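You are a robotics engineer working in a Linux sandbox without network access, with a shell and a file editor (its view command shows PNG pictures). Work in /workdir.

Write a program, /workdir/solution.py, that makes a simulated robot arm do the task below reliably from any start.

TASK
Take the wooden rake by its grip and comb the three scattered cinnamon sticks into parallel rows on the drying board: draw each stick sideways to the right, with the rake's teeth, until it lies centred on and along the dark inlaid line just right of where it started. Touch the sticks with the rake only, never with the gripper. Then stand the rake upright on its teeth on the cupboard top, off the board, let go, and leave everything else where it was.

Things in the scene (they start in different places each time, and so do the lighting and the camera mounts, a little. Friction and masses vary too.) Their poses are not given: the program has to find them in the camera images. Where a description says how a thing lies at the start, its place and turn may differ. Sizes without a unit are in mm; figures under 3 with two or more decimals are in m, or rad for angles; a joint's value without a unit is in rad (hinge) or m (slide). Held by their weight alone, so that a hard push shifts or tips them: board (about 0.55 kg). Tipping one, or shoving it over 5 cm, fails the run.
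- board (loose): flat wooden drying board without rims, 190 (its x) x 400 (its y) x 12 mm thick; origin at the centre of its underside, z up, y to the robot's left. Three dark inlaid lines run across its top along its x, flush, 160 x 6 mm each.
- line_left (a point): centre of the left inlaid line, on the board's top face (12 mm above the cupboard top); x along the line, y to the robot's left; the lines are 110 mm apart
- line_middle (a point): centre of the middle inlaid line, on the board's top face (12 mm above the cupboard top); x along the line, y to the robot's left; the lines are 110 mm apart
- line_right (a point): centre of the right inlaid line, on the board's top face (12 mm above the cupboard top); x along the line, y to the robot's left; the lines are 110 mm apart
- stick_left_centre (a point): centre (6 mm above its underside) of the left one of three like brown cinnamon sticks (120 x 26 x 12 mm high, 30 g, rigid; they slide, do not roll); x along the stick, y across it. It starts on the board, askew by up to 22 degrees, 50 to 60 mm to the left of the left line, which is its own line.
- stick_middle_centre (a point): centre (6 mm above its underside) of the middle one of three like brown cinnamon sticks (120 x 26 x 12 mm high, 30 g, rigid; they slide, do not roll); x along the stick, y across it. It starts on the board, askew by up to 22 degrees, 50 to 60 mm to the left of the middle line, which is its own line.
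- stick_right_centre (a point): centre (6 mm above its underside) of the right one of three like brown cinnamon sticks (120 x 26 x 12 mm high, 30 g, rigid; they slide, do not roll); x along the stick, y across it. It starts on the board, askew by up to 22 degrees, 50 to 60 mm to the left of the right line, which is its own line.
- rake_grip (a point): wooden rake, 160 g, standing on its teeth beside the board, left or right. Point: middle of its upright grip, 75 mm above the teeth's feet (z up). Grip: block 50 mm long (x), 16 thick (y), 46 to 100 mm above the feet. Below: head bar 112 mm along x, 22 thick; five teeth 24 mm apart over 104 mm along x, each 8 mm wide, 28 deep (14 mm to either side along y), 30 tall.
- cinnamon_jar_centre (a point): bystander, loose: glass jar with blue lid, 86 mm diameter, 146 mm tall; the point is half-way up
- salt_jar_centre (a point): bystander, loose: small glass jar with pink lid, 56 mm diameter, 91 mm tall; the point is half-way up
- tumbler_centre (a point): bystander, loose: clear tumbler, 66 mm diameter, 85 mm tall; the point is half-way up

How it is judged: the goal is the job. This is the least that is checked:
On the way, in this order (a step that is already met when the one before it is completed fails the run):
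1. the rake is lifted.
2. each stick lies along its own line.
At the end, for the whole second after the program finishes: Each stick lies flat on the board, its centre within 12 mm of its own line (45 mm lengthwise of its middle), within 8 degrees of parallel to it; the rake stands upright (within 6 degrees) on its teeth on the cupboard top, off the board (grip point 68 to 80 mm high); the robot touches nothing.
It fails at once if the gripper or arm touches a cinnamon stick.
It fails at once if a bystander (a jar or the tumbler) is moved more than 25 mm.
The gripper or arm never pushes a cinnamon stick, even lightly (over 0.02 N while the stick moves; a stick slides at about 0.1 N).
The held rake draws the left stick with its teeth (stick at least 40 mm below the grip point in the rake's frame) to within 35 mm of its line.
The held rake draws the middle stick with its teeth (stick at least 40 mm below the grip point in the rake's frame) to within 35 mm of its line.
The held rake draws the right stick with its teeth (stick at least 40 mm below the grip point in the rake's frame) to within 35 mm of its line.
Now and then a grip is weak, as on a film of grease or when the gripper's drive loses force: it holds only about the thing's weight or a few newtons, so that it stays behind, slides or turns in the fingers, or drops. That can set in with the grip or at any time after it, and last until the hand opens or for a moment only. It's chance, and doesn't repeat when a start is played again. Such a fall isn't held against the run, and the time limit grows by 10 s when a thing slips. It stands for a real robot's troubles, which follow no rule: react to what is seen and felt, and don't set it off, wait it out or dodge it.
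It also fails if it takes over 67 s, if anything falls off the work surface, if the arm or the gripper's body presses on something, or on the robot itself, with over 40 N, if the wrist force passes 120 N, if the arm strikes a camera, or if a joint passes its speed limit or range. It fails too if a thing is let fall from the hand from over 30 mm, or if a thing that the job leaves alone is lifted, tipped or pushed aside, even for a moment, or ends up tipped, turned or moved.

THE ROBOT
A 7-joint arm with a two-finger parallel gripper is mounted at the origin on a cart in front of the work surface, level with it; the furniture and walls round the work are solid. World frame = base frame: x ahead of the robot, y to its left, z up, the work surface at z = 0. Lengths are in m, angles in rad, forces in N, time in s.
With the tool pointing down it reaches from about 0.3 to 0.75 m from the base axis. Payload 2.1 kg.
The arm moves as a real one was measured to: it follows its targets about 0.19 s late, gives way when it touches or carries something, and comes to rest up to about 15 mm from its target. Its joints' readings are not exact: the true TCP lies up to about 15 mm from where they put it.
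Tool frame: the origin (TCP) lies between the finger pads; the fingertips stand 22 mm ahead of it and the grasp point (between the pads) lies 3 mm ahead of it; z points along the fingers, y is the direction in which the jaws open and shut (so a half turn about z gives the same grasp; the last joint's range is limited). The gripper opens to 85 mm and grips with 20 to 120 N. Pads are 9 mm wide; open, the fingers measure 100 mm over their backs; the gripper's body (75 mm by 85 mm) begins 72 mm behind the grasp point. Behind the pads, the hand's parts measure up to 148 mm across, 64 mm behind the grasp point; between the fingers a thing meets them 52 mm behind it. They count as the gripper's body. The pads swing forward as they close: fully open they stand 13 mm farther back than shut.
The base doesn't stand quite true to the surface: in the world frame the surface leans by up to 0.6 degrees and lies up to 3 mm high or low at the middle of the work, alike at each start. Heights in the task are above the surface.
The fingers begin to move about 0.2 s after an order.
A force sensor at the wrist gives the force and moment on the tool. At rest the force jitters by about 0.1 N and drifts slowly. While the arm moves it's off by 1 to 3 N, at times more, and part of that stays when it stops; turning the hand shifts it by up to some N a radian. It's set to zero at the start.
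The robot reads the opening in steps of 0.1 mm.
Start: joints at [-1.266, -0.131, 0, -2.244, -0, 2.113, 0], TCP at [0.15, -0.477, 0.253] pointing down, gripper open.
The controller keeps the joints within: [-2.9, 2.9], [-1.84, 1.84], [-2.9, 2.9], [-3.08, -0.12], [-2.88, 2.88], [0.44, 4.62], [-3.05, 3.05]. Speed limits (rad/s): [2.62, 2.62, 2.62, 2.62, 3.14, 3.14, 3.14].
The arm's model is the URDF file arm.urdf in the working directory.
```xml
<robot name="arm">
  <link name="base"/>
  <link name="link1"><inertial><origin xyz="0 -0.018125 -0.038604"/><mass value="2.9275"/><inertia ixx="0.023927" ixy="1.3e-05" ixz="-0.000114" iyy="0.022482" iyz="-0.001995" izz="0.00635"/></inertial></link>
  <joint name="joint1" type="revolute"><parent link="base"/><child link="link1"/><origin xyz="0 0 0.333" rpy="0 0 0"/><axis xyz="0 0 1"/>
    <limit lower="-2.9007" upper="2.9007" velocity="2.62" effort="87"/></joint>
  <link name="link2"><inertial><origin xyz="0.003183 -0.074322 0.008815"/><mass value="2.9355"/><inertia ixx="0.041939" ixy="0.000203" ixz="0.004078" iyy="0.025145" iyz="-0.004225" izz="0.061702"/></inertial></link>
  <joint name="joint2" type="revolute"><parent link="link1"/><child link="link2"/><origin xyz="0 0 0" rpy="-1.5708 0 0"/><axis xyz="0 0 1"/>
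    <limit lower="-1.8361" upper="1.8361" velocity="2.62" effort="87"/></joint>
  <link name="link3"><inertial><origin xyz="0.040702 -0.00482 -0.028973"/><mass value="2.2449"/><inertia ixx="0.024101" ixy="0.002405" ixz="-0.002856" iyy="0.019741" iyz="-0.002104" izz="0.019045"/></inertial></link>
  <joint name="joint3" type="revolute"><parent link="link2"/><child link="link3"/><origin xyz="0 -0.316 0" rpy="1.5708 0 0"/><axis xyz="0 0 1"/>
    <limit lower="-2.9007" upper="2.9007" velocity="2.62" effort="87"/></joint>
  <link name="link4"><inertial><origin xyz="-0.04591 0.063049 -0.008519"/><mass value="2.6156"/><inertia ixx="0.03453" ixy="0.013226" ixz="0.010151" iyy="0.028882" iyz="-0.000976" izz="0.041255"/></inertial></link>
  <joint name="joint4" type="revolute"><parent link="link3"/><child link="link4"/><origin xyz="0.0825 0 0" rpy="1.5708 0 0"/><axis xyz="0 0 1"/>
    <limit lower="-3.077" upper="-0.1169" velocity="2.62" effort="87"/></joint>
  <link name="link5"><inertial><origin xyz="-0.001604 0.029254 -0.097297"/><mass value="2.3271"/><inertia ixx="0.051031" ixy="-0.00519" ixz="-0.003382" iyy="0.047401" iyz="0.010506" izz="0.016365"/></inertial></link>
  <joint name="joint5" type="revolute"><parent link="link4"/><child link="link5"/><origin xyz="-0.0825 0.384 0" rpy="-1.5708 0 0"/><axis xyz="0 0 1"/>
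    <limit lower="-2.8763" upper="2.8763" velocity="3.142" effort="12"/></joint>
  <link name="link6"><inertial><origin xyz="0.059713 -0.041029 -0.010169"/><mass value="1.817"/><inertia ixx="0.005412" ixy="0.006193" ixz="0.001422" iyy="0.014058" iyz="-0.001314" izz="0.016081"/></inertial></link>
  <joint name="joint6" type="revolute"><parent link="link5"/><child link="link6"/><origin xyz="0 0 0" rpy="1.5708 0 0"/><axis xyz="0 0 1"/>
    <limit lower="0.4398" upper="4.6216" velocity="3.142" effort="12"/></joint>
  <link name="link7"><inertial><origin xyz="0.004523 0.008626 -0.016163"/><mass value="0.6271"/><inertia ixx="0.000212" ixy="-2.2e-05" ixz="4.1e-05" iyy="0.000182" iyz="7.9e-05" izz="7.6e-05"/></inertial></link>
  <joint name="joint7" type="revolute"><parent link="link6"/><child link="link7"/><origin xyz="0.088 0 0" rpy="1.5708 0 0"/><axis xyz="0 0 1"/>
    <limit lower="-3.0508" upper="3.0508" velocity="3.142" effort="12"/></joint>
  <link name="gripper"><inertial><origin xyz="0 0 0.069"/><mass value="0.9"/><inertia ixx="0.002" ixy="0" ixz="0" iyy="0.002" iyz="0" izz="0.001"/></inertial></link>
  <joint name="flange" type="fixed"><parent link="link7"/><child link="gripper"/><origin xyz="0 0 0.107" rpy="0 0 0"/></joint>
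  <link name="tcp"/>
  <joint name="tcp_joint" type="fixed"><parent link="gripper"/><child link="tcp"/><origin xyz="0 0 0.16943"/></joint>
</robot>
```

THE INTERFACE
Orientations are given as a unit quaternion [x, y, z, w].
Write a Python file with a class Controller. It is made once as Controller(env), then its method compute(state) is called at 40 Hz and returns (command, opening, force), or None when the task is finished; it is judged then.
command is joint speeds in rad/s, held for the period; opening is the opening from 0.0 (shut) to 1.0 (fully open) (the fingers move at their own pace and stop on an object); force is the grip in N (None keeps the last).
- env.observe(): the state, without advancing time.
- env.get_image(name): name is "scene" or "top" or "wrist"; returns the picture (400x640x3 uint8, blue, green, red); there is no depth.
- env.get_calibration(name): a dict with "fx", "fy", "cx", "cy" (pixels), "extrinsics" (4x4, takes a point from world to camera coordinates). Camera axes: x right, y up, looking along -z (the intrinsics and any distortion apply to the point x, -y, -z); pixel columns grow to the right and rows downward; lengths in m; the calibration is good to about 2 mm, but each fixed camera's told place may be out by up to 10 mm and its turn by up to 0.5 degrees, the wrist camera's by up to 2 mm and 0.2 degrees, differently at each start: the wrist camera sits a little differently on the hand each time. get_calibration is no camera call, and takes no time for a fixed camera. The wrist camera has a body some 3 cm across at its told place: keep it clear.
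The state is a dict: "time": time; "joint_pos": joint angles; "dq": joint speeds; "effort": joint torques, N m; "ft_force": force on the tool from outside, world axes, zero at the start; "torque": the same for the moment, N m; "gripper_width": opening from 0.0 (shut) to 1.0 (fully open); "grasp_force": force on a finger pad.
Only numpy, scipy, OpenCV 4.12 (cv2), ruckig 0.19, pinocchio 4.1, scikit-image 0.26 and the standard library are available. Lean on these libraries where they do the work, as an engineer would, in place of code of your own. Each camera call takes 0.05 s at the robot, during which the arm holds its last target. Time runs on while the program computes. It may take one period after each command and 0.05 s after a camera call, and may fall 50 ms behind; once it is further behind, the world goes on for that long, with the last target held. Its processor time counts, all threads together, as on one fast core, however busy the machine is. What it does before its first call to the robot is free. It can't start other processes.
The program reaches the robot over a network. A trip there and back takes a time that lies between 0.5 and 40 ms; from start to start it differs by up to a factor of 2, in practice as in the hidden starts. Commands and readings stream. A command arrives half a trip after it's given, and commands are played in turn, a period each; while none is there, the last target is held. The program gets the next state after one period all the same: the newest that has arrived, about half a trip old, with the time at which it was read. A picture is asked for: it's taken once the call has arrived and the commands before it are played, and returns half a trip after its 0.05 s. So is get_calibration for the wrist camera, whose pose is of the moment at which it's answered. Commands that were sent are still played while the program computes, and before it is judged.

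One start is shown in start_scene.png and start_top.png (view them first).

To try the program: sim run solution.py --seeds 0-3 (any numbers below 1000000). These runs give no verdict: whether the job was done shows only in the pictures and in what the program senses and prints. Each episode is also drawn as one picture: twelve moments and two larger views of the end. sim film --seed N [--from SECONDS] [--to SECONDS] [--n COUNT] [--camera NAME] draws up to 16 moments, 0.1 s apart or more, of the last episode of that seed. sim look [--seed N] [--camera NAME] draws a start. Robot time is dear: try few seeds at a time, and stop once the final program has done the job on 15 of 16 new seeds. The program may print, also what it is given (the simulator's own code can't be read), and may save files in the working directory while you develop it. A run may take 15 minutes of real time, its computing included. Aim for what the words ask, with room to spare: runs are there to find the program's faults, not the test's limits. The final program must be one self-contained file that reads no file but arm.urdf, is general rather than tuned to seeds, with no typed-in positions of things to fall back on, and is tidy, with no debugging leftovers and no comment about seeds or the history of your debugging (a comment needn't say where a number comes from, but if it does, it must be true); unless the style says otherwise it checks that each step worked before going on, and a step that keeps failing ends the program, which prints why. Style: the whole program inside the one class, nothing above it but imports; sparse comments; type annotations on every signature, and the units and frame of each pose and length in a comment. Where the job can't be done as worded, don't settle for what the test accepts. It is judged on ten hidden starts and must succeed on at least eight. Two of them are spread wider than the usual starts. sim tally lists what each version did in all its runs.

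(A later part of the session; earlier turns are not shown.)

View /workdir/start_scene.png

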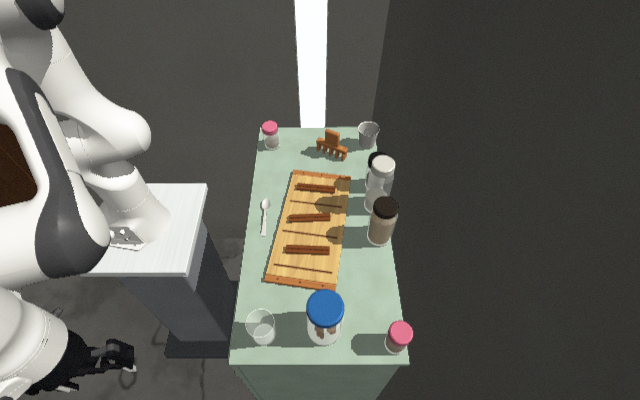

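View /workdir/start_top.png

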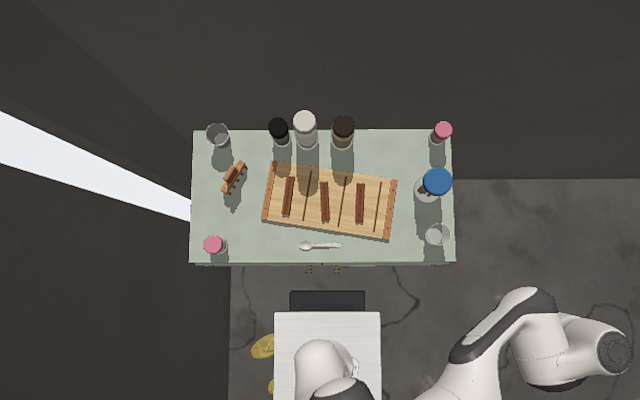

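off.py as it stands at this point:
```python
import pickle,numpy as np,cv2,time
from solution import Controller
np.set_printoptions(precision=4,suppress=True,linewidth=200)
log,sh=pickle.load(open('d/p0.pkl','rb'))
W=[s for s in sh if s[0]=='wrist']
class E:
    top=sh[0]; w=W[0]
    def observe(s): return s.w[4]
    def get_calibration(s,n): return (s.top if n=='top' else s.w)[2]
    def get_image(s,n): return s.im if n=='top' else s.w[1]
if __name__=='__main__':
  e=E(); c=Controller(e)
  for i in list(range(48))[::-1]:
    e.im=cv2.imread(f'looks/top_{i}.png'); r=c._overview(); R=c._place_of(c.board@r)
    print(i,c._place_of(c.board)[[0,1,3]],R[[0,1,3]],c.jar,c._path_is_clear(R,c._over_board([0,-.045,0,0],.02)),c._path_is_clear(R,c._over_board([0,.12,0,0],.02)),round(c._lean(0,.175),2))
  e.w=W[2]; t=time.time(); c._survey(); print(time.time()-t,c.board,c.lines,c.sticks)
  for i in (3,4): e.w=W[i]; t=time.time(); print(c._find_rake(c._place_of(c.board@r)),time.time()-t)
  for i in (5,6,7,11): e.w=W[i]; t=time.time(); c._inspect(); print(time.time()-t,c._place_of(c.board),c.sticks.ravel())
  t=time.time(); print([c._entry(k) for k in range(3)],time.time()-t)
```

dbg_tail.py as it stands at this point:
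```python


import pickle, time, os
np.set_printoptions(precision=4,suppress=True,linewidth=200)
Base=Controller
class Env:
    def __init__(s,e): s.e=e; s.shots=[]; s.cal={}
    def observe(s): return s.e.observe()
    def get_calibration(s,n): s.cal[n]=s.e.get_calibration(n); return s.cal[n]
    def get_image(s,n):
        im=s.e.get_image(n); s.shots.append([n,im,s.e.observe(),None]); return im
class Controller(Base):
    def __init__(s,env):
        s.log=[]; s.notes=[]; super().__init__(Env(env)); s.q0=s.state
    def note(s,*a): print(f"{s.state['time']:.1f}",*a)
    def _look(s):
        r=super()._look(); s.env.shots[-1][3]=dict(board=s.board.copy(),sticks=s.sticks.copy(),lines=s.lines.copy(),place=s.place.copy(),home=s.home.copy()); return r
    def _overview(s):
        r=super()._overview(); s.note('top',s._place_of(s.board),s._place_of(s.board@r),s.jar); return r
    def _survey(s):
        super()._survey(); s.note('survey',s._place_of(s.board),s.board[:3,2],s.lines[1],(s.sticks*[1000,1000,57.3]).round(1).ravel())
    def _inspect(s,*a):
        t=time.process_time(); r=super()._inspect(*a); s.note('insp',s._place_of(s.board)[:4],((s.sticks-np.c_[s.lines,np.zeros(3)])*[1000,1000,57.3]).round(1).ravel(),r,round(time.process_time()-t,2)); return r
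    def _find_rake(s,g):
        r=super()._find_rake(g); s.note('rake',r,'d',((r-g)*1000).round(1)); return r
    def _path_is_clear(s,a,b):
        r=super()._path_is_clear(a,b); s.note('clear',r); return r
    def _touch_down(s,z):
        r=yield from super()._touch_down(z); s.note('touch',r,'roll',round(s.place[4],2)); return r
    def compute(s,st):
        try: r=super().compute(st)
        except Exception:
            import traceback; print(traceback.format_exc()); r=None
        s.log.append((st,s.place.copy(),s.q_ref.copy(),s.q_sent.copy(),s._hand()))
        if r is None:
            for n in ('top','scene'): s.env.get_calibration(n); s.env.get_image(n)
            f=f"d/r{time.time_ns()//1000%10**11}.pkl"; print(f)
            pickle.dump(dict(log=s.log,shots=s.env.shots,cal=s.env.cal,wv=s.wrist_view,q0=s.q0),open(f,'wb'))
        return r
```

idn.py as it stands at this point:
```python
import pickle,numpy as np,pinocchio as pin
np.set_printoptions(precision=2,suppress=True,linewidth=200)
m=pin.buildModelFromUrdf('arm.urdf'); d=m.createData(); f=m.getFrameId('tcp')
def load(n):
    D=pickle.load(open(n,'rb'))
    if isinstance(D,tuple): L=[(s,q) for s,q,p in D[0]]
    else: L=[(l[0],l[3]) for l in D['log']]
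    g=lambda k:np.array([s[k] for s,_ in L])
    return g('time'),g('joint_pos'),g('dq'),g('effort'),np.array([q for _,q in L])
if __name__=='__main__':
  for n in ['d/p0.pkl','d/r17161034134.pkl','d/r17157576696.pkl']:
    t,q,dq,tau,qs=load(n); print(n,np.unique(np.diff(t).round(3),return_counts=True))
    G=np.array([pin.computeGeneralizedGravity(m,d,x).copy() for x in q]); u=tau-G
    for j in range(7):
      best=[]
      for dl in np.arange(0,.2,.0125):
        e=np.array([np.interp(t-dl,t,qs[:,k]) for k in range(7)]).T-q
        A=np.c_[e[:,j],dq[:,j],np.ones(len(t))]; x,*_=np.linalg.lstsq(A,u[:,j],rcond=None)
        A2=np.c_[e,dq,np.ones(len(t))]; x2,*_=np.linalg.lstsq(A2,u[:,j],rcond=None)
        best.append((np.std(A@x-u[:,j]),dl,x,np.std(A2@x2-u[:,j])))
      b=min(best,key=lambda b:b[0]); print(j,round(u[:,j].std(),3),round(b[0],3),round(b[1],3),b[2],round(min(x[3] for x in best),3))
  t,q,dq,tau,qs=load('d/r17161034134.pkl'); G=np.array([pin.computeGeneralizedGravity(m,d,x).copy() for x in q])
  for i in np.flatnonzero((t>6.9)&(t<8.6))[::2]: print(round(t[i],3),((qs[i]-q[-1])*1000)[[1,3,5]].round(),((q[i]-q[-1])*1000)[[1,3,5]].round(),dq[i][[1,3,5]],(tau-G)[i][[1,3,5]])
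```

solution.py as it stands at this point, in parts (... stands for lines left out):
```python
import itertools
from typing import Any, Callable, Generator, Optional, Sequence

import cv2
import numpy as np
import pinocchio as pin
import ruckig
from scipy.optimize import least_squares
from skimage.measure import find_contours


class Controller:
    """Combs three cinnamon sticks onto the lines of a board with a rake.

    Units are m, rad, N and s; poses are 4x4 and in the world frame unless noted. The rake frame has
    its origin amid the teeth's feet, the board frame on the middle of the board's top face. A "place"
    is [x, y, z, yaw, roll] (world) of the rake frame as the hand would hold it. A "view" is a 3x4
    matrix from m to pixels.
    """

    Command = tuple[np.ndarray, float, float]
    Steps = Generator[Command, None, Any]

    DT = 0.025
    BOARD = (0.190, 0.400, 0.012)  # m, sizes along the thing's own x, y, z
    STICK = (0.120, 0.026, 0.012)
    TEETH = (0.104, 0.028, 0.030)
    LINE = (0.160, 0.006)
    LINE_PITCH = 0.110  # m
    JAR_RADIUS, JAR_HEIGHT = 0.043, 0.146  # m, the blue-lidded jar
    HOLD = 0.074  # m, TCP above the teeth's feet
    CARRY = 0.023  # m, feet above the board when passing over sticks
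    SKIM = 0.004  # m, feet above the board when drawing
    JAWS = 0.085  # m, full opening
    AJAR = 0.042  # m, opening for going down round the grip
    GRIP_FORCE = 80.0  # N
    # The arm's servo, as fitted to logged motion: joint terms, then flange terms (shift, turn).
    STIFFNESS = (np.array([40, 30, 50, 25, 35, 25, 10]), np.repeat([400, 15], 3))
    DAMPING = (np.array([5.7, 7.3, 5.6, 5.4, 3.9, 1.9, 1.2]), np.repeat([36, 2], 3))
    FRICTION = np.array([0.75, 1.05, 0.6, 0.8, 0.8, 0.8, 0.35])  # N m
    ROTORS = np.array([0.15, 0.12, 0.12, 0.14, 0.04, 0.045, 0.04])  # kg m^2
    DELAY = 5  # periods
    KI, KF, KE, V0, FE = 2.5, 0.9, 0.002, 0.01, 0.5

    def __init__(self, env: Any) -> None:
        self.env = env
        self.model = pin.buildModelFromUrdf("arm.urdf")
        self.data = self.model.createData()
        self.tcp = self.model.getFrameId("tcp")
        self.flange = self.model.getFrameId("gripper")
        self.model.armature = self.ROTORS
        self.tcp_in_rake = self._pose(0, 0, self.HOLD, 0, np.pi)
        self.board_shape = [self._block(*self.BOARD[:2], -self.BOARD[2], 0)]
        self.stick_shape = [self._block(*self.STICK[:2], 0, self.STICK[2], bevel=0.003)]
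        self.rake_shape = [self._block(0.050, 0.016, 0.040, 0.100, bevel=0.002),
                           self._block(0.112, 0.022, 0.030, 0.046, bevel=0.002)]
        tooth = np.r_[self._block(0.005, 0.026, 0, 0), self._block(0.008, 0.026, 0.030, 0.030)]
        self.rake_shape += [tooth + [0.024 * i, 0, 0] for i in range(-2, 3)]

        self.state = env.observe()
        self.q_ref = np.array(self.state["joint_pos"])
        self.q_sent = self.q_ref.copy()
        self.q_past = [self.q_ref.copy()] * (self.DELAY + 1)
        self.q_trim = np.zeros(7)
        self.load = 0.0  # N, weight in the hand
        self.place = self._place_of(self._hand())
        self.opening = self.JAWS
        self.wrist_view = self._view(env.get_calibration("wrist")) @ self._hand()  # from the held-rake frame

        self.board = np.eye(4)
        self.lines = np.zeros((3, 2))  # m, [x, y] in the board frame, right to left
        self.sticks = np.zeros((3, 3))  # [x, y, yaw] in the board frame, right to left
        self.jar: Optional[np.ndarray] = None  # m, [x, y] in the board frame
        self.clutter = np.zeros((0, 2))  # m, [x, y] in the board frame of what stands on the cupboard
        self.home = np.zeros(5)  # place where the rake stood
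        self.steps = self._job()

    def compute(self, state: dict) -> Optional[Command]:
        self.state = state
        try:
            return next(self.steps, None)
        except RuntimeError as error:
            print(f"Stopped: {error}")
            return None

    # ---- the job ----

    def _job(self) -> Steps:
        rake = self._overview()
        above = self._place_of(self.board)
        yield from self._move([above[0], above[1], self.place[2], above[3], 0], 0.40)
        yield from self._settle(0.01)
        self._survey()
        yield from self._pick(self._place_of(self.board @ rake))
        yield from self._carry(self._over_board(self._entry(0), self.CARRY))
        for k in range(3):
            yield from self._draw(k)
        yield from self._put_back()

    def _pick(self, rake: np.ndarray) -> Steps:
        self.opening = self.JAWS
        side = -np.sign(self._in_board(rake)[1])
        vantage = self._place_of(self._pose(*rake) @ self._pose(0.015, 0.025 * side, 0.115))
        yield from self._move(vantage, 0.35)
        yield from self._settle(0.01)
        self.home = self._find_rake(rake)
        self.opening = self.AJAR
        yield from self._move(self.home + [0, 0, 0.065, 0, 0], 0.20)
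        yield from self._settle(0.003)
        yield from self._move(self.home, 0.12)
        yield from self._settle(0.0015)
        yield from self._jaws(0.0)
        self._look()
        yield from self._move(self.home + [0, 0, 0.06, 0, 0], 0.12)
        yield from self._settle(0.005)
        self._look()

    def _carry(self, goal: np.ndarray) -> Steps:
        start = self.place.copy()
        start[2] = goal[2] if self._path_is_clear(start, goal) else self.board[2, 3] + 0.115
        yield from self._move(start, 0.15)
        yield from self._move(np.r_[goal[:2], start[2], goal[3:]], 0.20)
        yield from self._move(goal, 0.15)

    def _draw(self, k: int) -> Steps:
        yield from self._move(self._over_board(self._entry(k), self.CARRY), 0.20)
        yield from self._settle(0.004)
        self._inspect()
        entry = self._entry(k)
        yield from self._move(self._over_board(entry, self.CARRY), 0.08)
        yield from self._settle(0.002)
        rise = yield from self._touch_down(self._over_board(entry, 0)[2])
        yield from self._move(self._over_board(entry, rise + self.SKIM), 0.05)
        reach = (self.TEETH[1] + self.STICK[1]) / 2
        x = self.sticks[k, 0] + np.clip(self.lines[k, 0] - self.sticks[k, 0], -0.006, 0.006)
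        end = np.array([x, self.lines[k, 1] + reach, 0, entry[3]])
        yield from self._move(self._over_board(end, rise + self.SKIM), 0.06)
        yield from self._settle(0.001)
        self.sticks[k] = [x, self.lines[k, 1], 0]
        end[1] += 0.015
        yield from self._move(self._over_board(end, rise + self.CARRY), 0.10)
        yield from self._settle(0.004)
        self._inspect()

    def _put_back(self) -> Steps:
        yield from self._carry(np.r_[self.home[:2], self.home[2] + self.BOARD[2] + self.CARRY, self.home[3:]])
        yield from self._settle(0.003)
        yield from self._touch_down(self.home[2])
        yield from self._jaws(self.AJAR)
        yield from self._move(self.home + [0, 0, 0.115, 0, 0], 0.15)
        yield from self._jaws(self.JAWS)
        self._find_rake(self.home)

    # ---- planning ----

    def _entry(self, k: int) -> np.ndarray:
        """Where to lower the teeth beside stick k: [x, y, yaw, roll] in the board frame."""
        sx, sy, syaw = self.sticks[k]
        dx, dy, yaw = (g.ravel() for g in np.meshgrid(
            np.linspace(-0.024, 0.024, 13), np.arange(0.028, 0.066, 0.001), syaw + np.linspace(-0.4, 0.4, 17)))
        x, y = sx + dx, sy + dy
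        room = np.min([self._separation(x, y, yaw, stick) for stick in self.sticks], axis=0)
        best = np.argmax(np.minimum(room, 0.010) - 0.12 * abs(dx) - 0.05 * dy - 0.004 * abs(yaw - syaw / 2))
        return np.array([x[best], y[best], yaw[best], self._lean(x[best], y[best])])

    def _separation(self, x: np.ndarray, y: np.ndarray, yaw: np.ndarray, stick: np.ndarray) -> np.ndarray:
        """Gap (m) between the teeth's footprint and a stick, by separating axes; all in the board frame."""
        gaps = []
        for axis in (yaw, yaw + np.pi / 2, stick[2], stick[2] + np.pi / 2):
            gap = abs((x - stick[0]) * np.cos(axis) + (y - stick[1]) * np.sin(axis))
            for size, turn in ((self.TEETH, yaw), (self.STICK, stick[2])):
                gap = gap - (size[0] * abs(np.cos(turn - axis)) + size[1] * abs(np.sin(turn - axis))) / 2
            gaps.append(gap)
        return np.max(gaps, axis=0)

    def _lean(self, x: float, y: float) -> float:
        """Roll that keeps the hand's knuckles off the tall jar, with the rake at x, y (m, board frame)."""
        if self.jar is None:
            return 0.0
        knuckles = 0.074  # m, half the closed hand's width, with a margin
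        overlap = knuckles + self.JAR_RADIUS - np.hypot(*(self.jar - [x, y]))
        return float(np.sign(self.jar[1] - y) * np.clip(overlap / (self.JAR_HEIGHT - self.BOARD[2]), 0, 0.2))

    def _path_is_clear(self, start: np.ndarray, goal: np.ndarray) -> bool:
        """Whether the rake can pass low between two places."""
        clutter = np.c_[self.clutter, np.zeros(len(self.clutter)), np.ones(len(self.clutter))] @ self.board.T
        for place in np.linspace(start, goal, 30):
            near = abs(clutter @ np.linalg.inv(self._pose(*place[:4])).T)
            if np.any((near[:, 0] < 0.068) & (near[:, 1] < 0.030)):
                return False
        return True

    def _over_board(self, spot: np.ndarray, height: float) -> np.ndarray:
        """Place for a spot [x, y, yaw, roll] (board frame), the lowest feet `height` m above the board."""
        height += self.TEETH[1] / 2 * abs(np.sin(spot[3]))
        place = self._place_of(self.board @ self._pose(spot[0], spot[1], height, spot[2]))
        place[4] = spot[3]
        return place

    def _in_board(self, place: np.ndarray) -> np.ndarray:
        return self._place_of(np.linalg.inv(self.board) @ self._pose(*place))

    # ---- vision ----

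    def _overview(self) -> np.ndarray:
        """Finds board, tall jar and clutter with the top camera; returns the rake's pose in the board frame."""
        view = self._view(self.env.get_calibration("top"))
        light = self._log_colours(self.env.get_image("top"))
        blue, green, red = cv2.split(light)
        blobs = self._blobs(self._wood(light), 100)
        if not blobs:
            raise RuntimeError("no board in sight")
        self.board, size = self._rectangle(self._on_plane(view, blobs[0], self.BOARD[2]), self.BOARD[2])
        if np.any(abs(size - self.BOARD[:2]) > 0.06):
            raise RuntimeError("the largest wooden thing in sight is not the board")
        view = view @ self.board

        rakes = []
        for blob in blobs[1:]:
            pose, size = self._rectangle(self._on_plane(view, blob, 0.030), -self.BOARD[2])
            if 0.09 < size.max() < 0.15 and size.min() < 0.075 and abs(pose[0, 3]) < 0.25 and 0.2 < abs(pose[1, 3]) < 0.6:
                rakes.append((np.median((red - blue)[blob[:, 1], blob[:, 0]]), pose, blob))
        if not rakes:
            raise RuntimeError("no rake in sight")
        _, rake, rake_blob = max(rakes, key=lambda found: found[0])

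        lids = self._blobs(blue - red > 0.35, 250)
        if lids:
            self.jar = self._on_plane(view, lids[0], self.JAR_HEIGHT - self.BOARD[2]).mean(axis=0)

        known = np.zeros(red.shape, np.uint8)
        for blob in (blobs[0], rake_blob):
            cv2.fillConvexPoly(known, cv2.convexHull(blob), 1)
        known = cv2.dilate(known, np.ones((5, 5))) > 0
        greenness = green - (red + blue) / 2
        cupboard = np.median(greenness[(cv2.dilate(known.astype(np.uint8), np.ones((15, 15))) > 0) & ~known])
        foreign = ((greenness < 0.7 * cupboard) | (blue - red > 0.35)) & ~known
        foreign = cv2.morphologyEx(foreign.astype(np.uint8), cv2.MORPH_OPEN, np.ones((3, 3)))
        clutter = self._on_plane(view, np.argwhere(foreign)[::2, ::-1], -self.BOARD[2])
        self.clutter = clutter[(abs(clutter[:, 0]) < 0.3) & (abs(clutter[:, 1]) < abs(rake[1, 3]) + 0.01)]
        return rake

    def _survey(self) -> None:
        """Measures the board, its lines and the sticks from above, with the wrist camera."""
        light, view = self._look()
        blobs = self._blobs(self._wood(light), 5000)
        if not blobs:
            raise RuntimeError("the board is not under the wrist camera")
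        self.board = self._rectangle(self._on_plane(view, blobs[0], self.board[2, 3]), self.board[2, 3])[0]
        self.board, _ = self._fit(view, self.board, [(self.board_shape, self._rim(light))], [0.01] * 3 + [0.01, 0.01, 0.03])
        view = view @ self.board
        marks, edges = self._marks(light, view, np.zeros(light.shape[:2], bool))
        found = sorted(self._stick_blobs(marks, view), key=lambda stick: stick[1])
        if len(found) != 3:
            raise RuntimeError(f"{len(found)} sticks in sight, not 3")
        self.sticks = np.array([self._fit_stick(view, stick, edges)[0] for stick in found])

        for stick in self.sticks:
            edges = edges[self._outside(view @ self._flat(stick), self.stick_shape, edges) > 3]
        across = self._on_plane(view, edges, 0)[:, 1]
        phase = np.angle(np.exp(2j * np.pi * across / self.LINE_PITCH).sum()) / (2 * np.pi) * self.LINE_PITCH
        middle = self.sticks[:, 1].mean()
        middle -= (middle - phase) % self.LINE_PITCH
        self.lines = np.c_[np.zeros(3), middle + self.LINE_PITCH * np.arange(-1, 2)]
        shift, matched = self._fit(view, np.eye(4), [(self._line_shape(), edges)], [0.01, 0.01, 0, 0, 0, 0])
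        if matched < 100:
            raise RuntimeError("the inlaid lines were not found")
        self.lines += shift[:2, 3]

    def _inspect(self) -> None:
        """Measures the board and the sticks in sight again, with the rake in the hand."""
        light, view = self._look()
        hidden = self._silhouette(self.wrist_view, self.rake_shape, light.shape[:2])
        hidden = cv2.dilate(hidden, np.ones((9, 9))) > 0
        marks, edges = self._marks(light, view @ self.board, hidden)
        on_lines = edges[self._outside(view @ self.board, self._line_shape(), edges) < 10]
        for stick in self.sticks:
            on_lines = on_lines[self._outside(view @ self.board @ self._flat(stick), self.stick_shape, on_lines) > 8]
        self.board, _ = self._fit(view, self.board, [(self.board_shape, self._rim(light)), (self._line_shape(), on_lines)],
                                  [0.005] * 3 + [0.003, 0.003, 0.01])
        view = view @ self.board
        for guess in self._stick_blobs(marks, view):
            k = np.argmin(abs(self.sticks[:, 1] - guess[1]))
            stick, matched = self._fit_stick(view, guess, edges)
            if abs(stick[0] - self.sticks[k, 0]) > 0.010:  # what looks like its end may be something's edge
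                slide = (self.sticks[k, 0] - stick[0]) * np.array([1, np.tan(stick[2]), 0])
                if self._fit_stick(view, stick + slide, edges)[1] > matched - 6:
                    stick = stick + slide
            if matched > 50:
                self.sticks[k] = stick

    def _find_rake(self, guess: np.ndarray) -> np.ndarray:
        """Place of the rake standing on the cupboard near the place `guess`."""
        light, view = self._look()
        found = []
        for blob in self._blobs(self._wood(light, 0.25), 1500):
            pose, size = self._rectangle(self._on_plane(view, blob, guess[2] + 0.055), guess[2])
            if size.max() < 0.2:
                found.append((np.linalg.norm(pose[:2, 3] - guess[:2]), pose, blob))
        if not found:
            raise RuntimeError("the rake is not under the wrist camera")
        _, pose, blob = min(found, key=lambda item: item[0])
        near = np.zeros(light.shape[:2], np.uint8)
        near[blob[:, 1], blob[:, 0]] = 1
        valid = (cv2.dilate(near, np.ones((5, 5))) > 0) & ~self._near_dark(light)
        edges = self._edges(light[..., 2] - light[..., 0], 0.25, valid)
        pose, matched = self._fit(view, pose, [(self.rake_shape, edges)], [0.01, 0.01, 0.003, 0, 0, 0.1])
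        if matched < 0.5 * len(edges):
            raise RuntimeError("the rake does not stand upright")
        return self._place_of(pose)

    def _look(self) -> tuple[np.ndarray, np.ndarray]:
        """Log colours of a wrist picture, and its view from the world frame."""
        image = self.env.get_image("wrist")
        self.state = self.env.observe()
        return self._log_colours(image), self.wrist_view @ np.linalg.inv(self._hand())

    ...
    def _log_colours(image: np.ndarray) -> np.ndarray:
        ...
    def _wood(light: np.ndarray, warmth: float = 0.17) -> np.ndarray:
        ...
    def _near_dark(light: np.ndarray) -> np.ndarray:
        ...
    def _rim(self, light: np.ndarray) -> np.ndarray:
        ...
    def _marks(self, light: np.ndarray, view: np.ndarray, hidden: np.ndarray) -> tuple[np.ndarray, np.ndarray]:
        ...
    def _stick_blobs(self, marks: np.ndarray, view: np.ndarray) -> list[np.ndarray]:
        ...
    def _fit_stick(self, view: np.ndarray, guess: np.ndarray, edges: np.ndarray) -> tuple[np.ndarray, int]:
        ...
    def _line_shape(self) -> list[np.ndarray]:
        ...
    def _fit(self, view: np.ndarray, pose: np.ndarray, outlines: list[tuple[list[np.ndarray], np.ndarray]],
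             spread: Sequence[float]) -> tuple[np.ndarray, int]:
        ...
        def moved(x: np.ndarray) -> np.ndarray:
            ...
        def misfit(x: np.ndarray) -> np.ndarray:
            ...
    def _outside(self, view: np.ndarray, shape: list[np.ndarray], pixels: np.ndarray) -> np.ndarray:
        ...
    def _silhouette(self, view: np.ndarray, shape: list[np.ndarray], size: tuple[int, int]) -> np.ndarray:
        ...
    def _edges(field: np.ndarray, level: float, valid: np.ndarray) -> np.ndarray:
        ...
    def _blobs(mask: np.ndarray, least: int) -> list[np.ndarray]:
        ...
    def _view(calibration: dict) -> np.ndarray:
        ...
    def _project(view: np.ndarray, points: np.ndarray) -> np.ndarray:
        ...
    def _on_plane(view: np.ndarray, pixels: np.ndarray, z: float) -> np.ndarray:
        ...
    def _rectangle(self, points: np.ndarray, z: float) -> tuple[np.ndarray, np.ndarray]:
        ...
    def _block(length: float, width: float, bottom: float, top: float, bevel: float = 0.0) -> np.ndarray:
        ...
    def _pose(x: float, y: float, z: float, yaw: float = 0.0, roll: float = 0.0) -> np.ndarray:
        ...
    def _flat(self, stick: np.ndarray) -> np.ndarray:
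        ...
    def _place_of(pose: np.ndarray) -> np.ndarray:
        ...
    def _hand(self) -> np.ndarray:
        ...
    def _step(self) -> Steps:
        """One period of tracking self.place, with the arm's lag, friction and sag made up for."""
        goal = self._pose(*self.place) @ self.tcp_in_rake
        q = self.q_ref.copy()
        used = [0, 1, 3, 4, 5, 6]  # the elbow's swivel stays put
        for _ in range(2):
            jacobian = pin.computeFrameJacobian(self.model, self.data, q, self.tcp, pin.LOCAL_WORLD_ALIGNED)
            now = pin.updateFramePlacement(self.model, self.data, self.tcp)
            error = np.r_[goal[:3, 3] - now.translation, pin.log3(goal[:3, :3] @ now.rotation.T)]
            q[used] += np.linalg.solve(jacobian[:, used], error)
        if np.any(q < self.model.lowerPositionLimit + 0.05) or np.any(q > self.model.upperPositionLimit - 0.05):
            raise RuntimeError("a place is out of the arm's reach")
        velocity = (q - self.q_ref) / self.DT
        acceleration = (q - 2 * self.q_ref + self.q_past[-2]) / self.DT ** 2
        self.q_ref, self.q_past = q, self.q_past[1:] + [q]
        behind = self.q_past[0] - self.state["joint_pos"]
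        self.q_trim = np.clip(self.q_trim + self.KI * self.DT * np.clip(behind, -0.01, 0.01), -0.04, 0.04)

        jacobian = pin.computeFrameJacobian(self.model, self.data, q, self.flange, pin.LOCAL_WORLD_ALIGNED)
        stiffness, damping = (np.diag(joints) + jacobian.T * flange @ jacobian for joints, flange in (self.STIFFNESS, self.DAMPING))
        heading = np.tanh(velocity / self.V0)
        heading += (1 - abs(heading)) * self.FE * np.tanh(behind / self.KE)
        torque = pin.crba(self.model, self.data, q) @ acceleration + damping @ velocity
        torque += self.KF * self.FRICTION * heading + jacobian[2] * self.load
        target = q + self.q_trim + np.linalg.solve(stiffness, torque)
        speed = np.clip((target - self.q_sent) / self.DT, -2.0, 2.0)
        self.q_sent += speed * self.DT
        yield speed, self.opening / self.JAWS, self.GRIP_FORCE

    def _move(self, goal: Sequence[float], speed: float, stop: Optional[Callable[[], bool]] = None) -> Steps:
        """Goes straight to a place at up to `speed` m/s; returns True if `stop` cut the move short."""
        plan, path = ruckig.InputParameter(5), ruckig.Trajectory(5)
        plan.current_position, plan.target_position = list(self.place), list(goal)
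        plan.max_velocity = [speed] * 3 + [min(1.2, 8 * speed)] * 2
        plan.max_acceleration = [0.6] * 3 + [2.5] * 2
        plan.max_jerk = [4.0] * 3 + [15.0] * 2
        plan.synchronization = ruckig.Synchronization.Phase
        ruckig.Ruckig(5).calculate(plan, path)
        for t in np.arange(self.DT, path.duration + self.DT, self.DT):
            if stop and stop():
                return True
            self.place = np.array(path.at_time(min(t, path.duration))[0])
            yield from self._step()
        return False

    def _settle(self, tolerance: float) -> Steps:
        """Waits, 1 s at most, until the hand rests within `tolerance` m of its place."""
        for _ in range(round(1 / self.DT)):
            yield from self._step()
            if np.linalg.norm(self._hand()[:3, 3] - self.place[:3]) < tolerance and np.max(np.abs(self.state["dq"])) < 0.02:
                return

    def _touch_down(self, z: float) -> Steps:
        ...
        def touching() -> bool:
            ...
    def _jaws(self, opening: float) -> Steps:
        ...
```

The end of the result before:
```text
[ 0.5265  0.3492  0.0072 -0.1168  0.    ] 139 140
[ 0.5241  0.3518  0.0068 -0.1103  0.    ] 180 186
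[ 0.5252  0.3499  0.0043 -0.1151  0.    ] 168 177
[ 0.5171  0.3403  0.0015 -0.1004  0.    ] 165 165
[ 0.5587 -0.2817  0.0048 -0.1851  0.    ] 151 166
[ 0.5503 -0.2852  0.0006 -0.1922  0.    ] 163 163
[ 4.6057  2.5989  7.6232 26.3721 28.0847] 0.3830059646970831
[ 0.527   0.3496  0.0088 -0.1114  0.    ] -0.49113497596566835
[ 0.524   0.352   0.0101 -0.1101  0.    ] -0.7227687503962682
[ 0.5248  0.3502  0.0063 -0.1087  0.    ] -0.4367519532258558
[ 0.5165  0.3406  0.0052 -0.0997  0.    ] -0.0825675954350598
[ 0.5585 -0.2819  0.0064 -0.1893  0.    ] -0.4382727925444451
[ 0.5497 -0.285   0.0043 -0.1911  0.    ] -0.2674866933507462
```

```bash
cd /workdir; python - <<'E'
s=open('solution.py').read()
def rep(a,b):
    global s
    assert s.count(a)==1,a
    s=s.replace(a,b)
def between(a,b,new):
    global s
    i=s.index(a); j=s.index(b,i) if b else len(s); s=s[:i]+new+s[j:]
rep("from scipy.optimize import least_squares\n","from scipy.optimize import least_squares, linear_sum_assignment\nfrom scipy.signal import find_peaks\n")
rep('''    Command = tuple''','''    class Slip(Exception):
        """The rake no longer sits firmly where it was gripped."""

    Command = tuple''')
rep("HOLD = 0.074","HOLD = 0.075")
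rep("    HOLD =","    PIN = (-0.038, 0.0, 0.046)  # m, rake frame: the brass pin on the head bar's near half\n    HOLD =")
rep("    KI, KF, KE, V0, FE = 2.5, 0.9, 0.002, 0.01, 0.5\n","")
rep("self.KI *","1.5 *"); rep("velocity / self.V0","velocity / 0.01"); rep("self.FE * np.tanh(behind / self.KE)","0.8 * np.tanh(behind / 0.002)"); rep("self.KF *","0.9 *")
rep("(q - 2 * self.q_ref + self.q_past[-2]) / self.DT ** 2","np.clip((q - 2 * self.q_ref + self.q_past[-2]) / self.DT ** 2, -4, 4)")
rep("    GRIP_FORCE =","    RAKE_WEIGHT = 1.57  # N\n    GRIP_FORCE =")
between("        self.rake_shape = [","        self.rake_shape +=",'''        self.rake_shape = [self._block(0.050, 0.016, 0.036, 0.100, bevel=0.0045),
                           self._block(0.112, 0.022, 0.030, 0.046, bevel=0.0025)]
        tooth = np.r_[self._block(0.0075, 0.0265, 0, 0), self._block(0.008, 0.028, 0.030, 0.030)]
''')
between("        self.board = np.eye(4)","    def compute",'''        self.board = np.eye(4)
        self.level = 0.0  # m, world z of the board's top, last measured under the hand
        self.lines = np.zeros((3, 2))  # m, [x, y] in the board frame, right to left
        self.sticks = np.zeros((3, 3))  # [x, y, yaw] in the board frame, right to left
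        self.seen = np.zeros(3, bool)  # measured since it could last have moved
        self.strokes = np.zeros(3, int)
        self.jar: Optional[np.ndarray] = None  # m, [x, y] in the board frame
        self.clutter = np.zeros((0, 2))  # m, [x, y] in the board frame of what stands on the cupboard
        self.home = np.zeros(5)  # place where the rake stood

        self.seat_rows = self._rows_for(0, 0)  # pixels: how the rake looked when it was gripped
        self.droop = 0.0  # m by which the feet hang lower than planned
        self.askew = False  # the rake was last gripped on ground that may be uneven
        self.last_check = (0.0, 0.0)  # s and N: time and upward force at the last look at the grip
        self.steps = self._job()

''')
between("    def _job","    # ---- planning",'''    def _job(self) -> Steps:
        rake = self._overview()
        above = self._place_of(self.board)
        yield from self._move([above[0], above[1], self.place[2], above[3], 0], 0.45)
        yield from self._settle(0.01)
        self._survey()
        guess = self._place_of(self.board @ rake)
        guess[2] = self.level - self.BOARD[2]
        self.home = yield from self._pick(guess)

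        lifted = False
        for _ in range(5):
            try:
                if not lifted:
                    yield from self._haul(self._at_height(self.home[2] + 0.060), 0.15)
                    yield from self._pause(0.006)
                    lifted = True
                yield from self._comb()
                yield from self._put_back()
                break
            except self.Slip as slip:
                print(f"The rake slipped ({slip}); gripping it anew.")
                yield from self._recover()
        else:
            raise RuntimeError("the rake keeps slipping")

        yield from self._move(self._at_height(self.home[2] + 0.115), 0.18)
        yield from self._settle(0.01)
        self._find_rake(self.home)
        if self._next_stick(patience=99) is not None:
            raise RuntimeError("a stick would not go onto its line")
        print("Done: the sticks lie on their lines and the rake stands.")

    def _pick(self, guess: np.ndarray) -> Steps:
        """Finds the rake standing near the place `guess` and grips it; returns its place."""
        for _ in range(3):
            self.opening = self.JAWS
            vantage = self._place_of(self._pose(*guess) @ self._pose(0, -0.025 * np.sign(self._in_board(guess)[1]), 0.115))
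            yield from self._move(self._at_height(max(self.place[2], vantage[2])), 0.20)
            yield from self._move(vantage, 0.35)
            yield from self._settle(0.01)
            guess = self._find_rake(guess)
            self.opening = self.AJAR
            yield from self._move(guess + [0, 0, 0.065, 0, 0], 0.20)
            yield from self._settle(0.003)
            if (yield from self._move(guess, 0.10, self._pressing(6.0))):
                continue
            yield from self._settle(0.002)
            if (yield from self._grip()):
                return guess
            yield from self._jaws(self.AJAR)
        raise RuntimeError("the rake could not be gripped")

    def _comb(self) -> Steps:
        while (k := self._next_stick(patience=4)) is not None:
            for aside in (0.0, 0.04, -0.08):
                yield from self._carry(self._over_board(self._entry(k) + [0, aside, 0, 0], self.CARRY))
                self._inspect()
                if self.seen[k]:
                    break
            else:
                self.strokes[k] += 2
                continue
            if not self._in_row(k):
                yield from self._draw(k)

    def _draw(self, k: int) -> Steps:
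        """One stroke: teeth down beside stick k, across until it is on its line, and up again."""
        entry = self._entry(k)
        yield from self._carry(self._over_board(entry, self.CARRY), 0.002)
        floor = self._over_board(entry, 0)[2]
        if not (yield from self._touch_down(floor)):
            raise RuntimeError("the teeth did not meet the board")
        rise = self._hand()[2, 3] - floor
        if self.askew:
            yield from self._reseat()
            self.askew = False
        elif rise > 0.008:  # the teeth came down on a stick
            self.strokes[k] += 1
            self.seen[k] = False
            return
        else:
            self.droop += rise
        yield from self._move(self._at_height(self._over_board(entry, self.SKIM)[2]), 0.06)
        self._check_grip()

        side = self._side(k)
        x = self.sticks[k, 0] + np.clip(self.lines[k, 0] - self.sticks[k, 0], -0.010, 0.010)
        end = np.array([x, self.lines[k, 1] + side * (self.TEETH[1] + self.STICK[1]) / 2, 0, entry[3]])
        self.sticks[k], self.seen[k] = [x, self.lines[k, 1], 0], False
        self.strokes[k] += 1
        yield from self._move(self._over_board(end, self.SKIM), 0.06)
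        yield from self._settle(0.0015, 0.5)
        end[1] += side * 0.016
        yield from self._move(self._over_board(end, self.CARRY), 0.10)
        yield from self._pause(0.005)
        self._inspect()

    def _put_back(self) -> Steps:
        yield from self._carry(np.r_[self.home[:2], self._over_board(np.zeros(4), self.CARRY)[2], self.home[3:]], 0.003)
        if not (yield from self._touch_down(self.home[2] + self.droop)):
            raise RuntimeError("the teeth did not meet the cupboard top")
        yield from self._release(self.AJAR)

    def _carry(self, goal: np.ndarray, tolerance: float = 0.005) -> Steps:
        """Takes the rake to a place, low where possible: if it slips there, it stays between the fingers."""
        if self._path_is_clear(self.place, goal):
            if abs(self.place[2] - goal[2]) > 0.006:
                yield from self._haul(self._at_height(goal[2]), 0.15)
            yield from self._haul(goal, 0.18)
        else:
            height = self.level - self.BOARD[2] + self.JAR_HEIGHT + 0.025
            yield from self._haul(self._at_height(height), 0.25)
            yield from self._move(np.r_[goal[:2], height, goal[3:]], 0.30)
            yield from self._haul(goal, 0.20)
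        yield from self._pause(tolerance)

    # ---- holding the rake ----

    def _grip(self) -> Steps:
        """Shuts the fingers; returns whether they hold the grip where they should."""
        yield from self._jaws(0.0)
        rows = self._rake_rows(self._rows_for(0, 0))
        if not self._between_fingers() or rows is None or np.any(abs(self._shift_for(rows)) > 0.010):
            return False
        self.seat_rows, self.droop, self.load = rows, 0.0, self.RAKE_WEIGHT
        return True

    def _release(self, opening: float) -> Steps:
        """Takes the pressure off the teeth, then opens the fingers to `opening` m."""
        self.load = 0.0
        yield from self._move(self._at_height(self._hand()[2, 3]), 0.06)
        yield from self._jaws(opening)

    def _between_fingers(self) -> bool:
        return 0.008 < self.state["gripper_width"] * self.JAWS < 0.020

    def _check_grip(self) -> None:
        """Raises Slip unless the rake feels and looks as it did when gripped."""
        self._feel_grip()
        rows = self._rake_rows(self.seat_rows)
        self.last_check = (self.state["time"], self.state["ft_force"][2])
        if rows is None or np.any(abs(rows - self.seat_rows) > [3.5, 4.5]):
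            raise self.Slip("it moved in the fingers")

    def _feel_grip(self) -> None:
        if not self._between_fingers():
            raise self.Slip("it left the fingers")
        if self.state["grasp_force"] < 0.3 * self.GRIP_FORCE:
            raise self.Slip("the grip went weak")

    def _haul(self, goal: np.ndarray, speed: float) -> Steps:
        """Moves to a place (m/s), looking at the grip now and then and whenever the load changes."""
        def watch() -> bool:
            self._feel_grip()
            age, jolt = self.state["time"] - self.last_check[0], self.state["ft_force"][2] - self.last_check[1]
            if age > 0.5 or (age > 0.1 and jolt > 1.0):
                self._check_grip()
            return False

        yield from self._move(goal, speed, watch)

    def _pause(self, tolerance: float) -> Steps:
        """Comes to rest within `tolerance` m and checks the grip."""
        yield from self._settle(tolerance)
        self._check_grip()

    def _recover(self) -> Steps:
        """Gets a firm, square hold of the rake again."""
        yield from self._settle(0.01, 0.5)
        self.seen &= abs(self.sticks[:, 1] - self._in_board(self.place)[1]) > 0.12
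        cupboard = self.level - self.BOARD[2]
        if self._between_fingers():
            upright = np.r_[self.place[:4], 0]
            yield from self._move(upright, 0.10)
            upright[2] = cupboard - 0.020
            if not (yield from self._move(upright, 0.04, self._pressing(3.0))):
                raise RuntimeError("nothing to stand the rake on")
            yield from self._reseat()
            self.askew = np.linalg.norm(self.place[:2] - self.home[:2]) > 0.015
        else:
            self.load = 0.0
            yield from self._pick(np.r_[self.place[:2], cupboard, self.place[3], 0])

    def _reseat(self) -> Steps:
        """Lets the rake settle on its teeth between loosened fingers, and grips it afresh."""
        yield from self._release(0.025)
        for _ in range(3):
            rows = self._rake_rows(self._rows_for(0, 0))
            if rows is None:
                break
            along, up = self._shift_for(rows)
            goal = self._place_of(self._hand() @ self._pose(along, 0, up))
            goal[2] = max(goal[2], self.level - self.BOARD[2] - 0.008)
            if (yield from self._move(goal, 0.08, self._pressing(6.0))):
                yield from self._move(self._at_height(self._hand()[2, 3] + 0.004), 0.06)
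            yield from self._settle(0.002, 0.5)
            if (yield from self._grip()):
                return
            yield from self._jaws(0.025)
        yield from self._pick(np.r_[self.place[:2], self.level - self.BOARD[2], self.place[3], 0])

''')
between("    def _entry","        x, y = sx + dx",'''    def _in_row(self, k: int) -> bool:
        """Whether stick k lies on its line; less is asked of one that has had several strokes."""
        across, turn = (0.006, 0.07) if self.strokes[k] < 2 else (0.009, 0.11)  # m, rad
        return bool(self.seen[k] and abs(self.sticks[k, 1] - self.lines[k, 1]) < across and abs(self.sticks[k, 2]) < turn)

    def _next_stick(self, patience: int) -> Optional[int]:
        """The rightmost stick still to be drawn, whose going makes room for the teeth at the next."""
        return next((k for k in range(3) if not self._in_row(k) and self.strokes[k] < patience), None)

    def _side(self, k: int) -> int:
        """+1 to work from the left of stick k, -1 if it has gone past its line."""
        return 1 if self.sticks[k, 1] > self.lines[k, 1] - 0.003 else -1

    def _entry(self, k: int) -> np.ndarray:
        """Where to lower the teeth beside stick k: [x, y, yaw, roll] in the board frame."""
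        sx, sy, syaw = self.sticks[k]
        dx, dy, yaw = (g.ravel() for g in np.meshgrid(
            np.linspace(-0.024, 0.024, 13), np.arange(0.028, 0.066, 0.001), syaw + np.linspace(-0.4, 0.4, 17)))
''')
rep("x, y = sx + dx, sy + dy","x, y = sx + dx, sy + self._side(k) * dy")
rep('''        clutter = np.c_[self.clutter''','''        if max(abs(self._in_board(start)[1]), abs(self._in_board(goal)[1])) < self.BOARD[1] / 2:
            return True
        if np.linalg.norm(start[:2] - goal[:2]) < 0.015:
            return True
        clutter = np.c_[self.clutter''')
between("        height += self.TEETH[1]","    def _in_board",'''        place = self._place_of(self.board @ self._pose(spot[0], spot[1], 0, spot[2]))
        place[2] = self.level + self.droop + height + self.TEETH[1] / 2 * abs(np.sin(spot[3]))
        place[4] = spot[3]
        if self.askew and height > 0:
            place[2] += 0.010
        return place

    def _at_height(self, z: float) -> np.ndarray:
        return np.r_[self.place[:2], z, self.place[3:]]

''')
rep('''        self.lines += shift[:2, 3]
''','''        self.lines += shift[:2, 3]
        self.level, self.seen[:] = self.board[2, 3], True
''')
between("        view = view @ self.board\n        for guess in","            stick, matched = self._fit_stick(view, guess",'''        self.level = (self.board @ np.r_[self._in_board(self.place)[:2], 0, 1])[2]
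        view = view @ self.board
        found = np.reshape(self._stick_blobs(marks, view), (-1, 3))
        for k, i in zip(*linear_sum_assignment((self.sticks[:, 1:2] - found[:, 1]) ** 2)):
            guess = found[i]
''')
rep("                self.sticks[k] = stick\n","                self.sticks[k], self.seen[k] = stick, True\n")
rep("        pose, matched = self._fit(view, pose, [(self.rake_shape, edges)], [0.01, 0.01, 0.003, 0, 0, 0.1])",
"""        pose[:3, :3] = pin.exp3(np.cross([0, 0, 1], self.board[:3, 2])) @ pose[:3, :3]
        pose, matched = self._fit(view, pose, [(self.rake_shape, edges)], [0.01, 0.01, 0.01, 0, 0, 0.1])""")
rep('''    def _look(self)''','''    def _rake_rows(self, expected: np.ndarray) -> Optional[np.ndarray]:
        """Picture rows of the brass pin and of the far end of the rake between the fingers, if both show."""
        light, _ = self._look()
        column, row = self._project(self.wrist_view, np.array([self.PIN]))[0].round().astype(int)
        top = row - 28
        brass = cv2.blur(light[top:row + 22, column - 14:column + 15] @ np.float32([-1, 1, 0]), (3, 3))
        wood = np.median(brass[10:, 4:-4])
        spots = self._blobs(brass > max((wood + brass.max()) / 2, wood + 0.04), 35)
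        if not spots:
            return None
        warmth = np.median(light[:, column - 7:column + 8] @ np.float32([-1, 0, 1]), axis=1)
        before = np.convolve(warmth, np.ones(4) / 4)[:len(warmth)]
        ends, _ = find_peaks(before[:-4] - before[4:], height=0.15)
        ends = ends[(ends > row + 70) & (before[ends] > 0.7 * np.median(warmth[row + 20:row + 70]))]
        if not len(ends):
            return None
        return np.array([top + spots[0][:, 1].mean(), ends[np.argmin(abs(ends - expected[1]))] + 0.5])

    def _rows_for(self, along: float, up: float) -> np.ndarray:
        """What _rake_rows would give with the rake shifted (m, rake frame) from its seat."""
        view = self.wrist_view @ self._pose(along, 0, up)
        return np.array([self._project(view, np.array([self.PIN]))[0, 1],
                         self._project(view, np.vstack(self.rake_shape))[:, 1].max()])

    def _shift_for(self, rows: np.ndarray) -> np.ndarray:
        """The inverse of _rows_for: [along, up] in m."""
        return least_squares(lambda shift: self._rows_for(*shift) - rows, [0, 0], x_scale=0.01, max_nfev=10).x

    def _look(self)''')
rep("plan.max_acceleration = [0.6] * 3 + [2.5] * 2","plan.max_acceleration = [np.clip(3.5 * speed, 0.2, 0.8)] * 3 + [2.5] * 2")
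between("    def _settle","    def _jaws",'''    def _settle(self, tolerance: float, patience: float = 0.8) -> Steps:
        """Waits, `patience` s at most, until the hand rests within `tolerance` m of its place."""
        for _ in range(round(patience / self.DT)):
            yield from self._step()
            if np.linalg.norm(self._hand()[:3, 3] - self.place[:3]) < tolerance and np.max(np.abs(self.state["dq"])) < 0.02:
                return

    def _pressing(self, force: float) -> Callable[[], bool]:
        """A test for the upward force on the hand having grown by `force` N from now."""
        rest = self.state["ft_force"][2]
        return lambda: self.state["ft_force"][2] - rest > force

    def _touch_down(self, z: float) -> Steps:
        """Lowers the teeth onto something expected at world height z (m); returns whether they met it."""
        touching = self._pressing(2.5)
        return ((yield from self._move(self._at_height(z + 0.005), 0.06, touching))
                or (yield from self._move(self._at_height(z - 0.020), 0.018, touching)))

''')
rep('''        goal = self._pose(*self.place) @ self.tcp_in_rake
''','''        if np.linalg.norm(self.state["ft_force"]) > 35:
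            raise RuntimeError("the hand ran into something")
        goal = self._pose(*self.place) @ self.tcp_in_rake
''')
open('solution.py','w').write(s)

s=open('dbg_tail.py').read()
rep("r=yield from super()._touch_down(z); s.note('touch',r,","r=yield from super()._touch_down(z); s.note('touch',r,round((s._hand()[2,3]-z)*1000,1),'xy',((s._hand()[:2,3]-s.place[:2])*1000).round(1),")
rep("s.note('clear',r); return r","(r or s.note('HIGH')); return r")
rep("s._place_of(s.board)[:4],((s.sticks","s._place_of(s.board)[[0,1,3]],round(s.level,4),s.seen*1,((s.sticks")
rep("    def compute(s,st):","""    def _rake_rows(s,e):
        r=super()._rake_rows(e); s.notes.append((s.state['time'],r,s.seat_rows.copy()))
        if r is None or abs(r-e).max()>3: s.note('rows',r,e)
        return r
    def _grip(s):
        r=yield from super()._grip(); s.note('grip',r,(s._shift_for(s.seat_rows)*1000).round(1),round(s.state['grasp_force'])); return r
    def compute(s,st):""")
rep("q0=s.q0)","q0=s.q0,rows=s.notes)")
rep("        if r is None:\n","        if r is None:\n            dd=np.array([abs(n[1]-n[2]) for n in s.notes[1:] if n[1] is not None] or [[0,0]]); print('rows n',len(dd),'max',dd.max(0))\n")
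open('dbg_tail.py','w').write(s)
E
python - <<'E'
import sys; sys.path.insert(0,'/workdir')
import os; os.chdir('/workdir')
from off import *
e=E(); c=Controller(e)
for f in ('d/r17161034134.pkl','d/r17157576696.pkl'):
    D=pickle.load(open(f,'rb')); S=[s for s in D['shots'] if s[0]=='wrist']; c.wrist_view=D['wv']; print(c._rows_for(0,0),c._rows_for(0,-.005),c._rows_for(0,-.035))
    for s in S[2:10]:
        e.w=(0,s[1],0,0,s[2]); t=time.time(); r=c._rake_rows(c._rows_for(0,0)); print(r,c._shift_for(r),time.time()-t)
E
```

```text
[181.1863 330.4967] [179.3141 323.726 ] [169.824  290.4176]
[176.7394 327.5   ] [-0.003   0.0016] 0.048888444900512695
[176.8976 327.5   ] [-0.0029  0.0014] 0.02469491958618164
[176.75 327.5 ] [-0.003   0.0016] 0.013052701950073242
[176.6894 327.5   ] [-0.003   0.0016] 0.012259960174560547
[177.1307 327.5   ] [-0.0027  0.0012] 0.012054681777954102
[176.7888 327.5   ] [-0.0029  0.0015] 0.012116193771362305
[176.7212 327.5   ] [-0.003   0.0016] 0.011874198913574219
[177.1013 327.5   ] [-0.0027  0.0012] 0.012144088745117188
[181.1874 330.4884] [179.3153 323.7183] [169.8258 290.4132]
[182.7429 326.5   ] [ 0.0023 -0.0058] 0.0067975521087646484
[182.7122 326.5   ] [ 0.0023 -0.0058] 0.00709223747253418
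[182.4161 326.5   ] [ 0.002  -0.0055] 0.008054971694946289
[182.2444 326.5   ] [ 0.0019 -0.0053] 0.0071451663970947266
[182.4296 326.5   ] [ 0.002  -0.0055] 0.0072095394134521484
[182.4685 326.5   ] [ 0.002  -0.0055] 0.0071637630462646484
[182.589 326.5  ] [ 0.0022 -0.0056] 0.00673985481262207
[182.5442 326.5   ] [ 0.0021 -0.0056] 0.0069539546966552734
```

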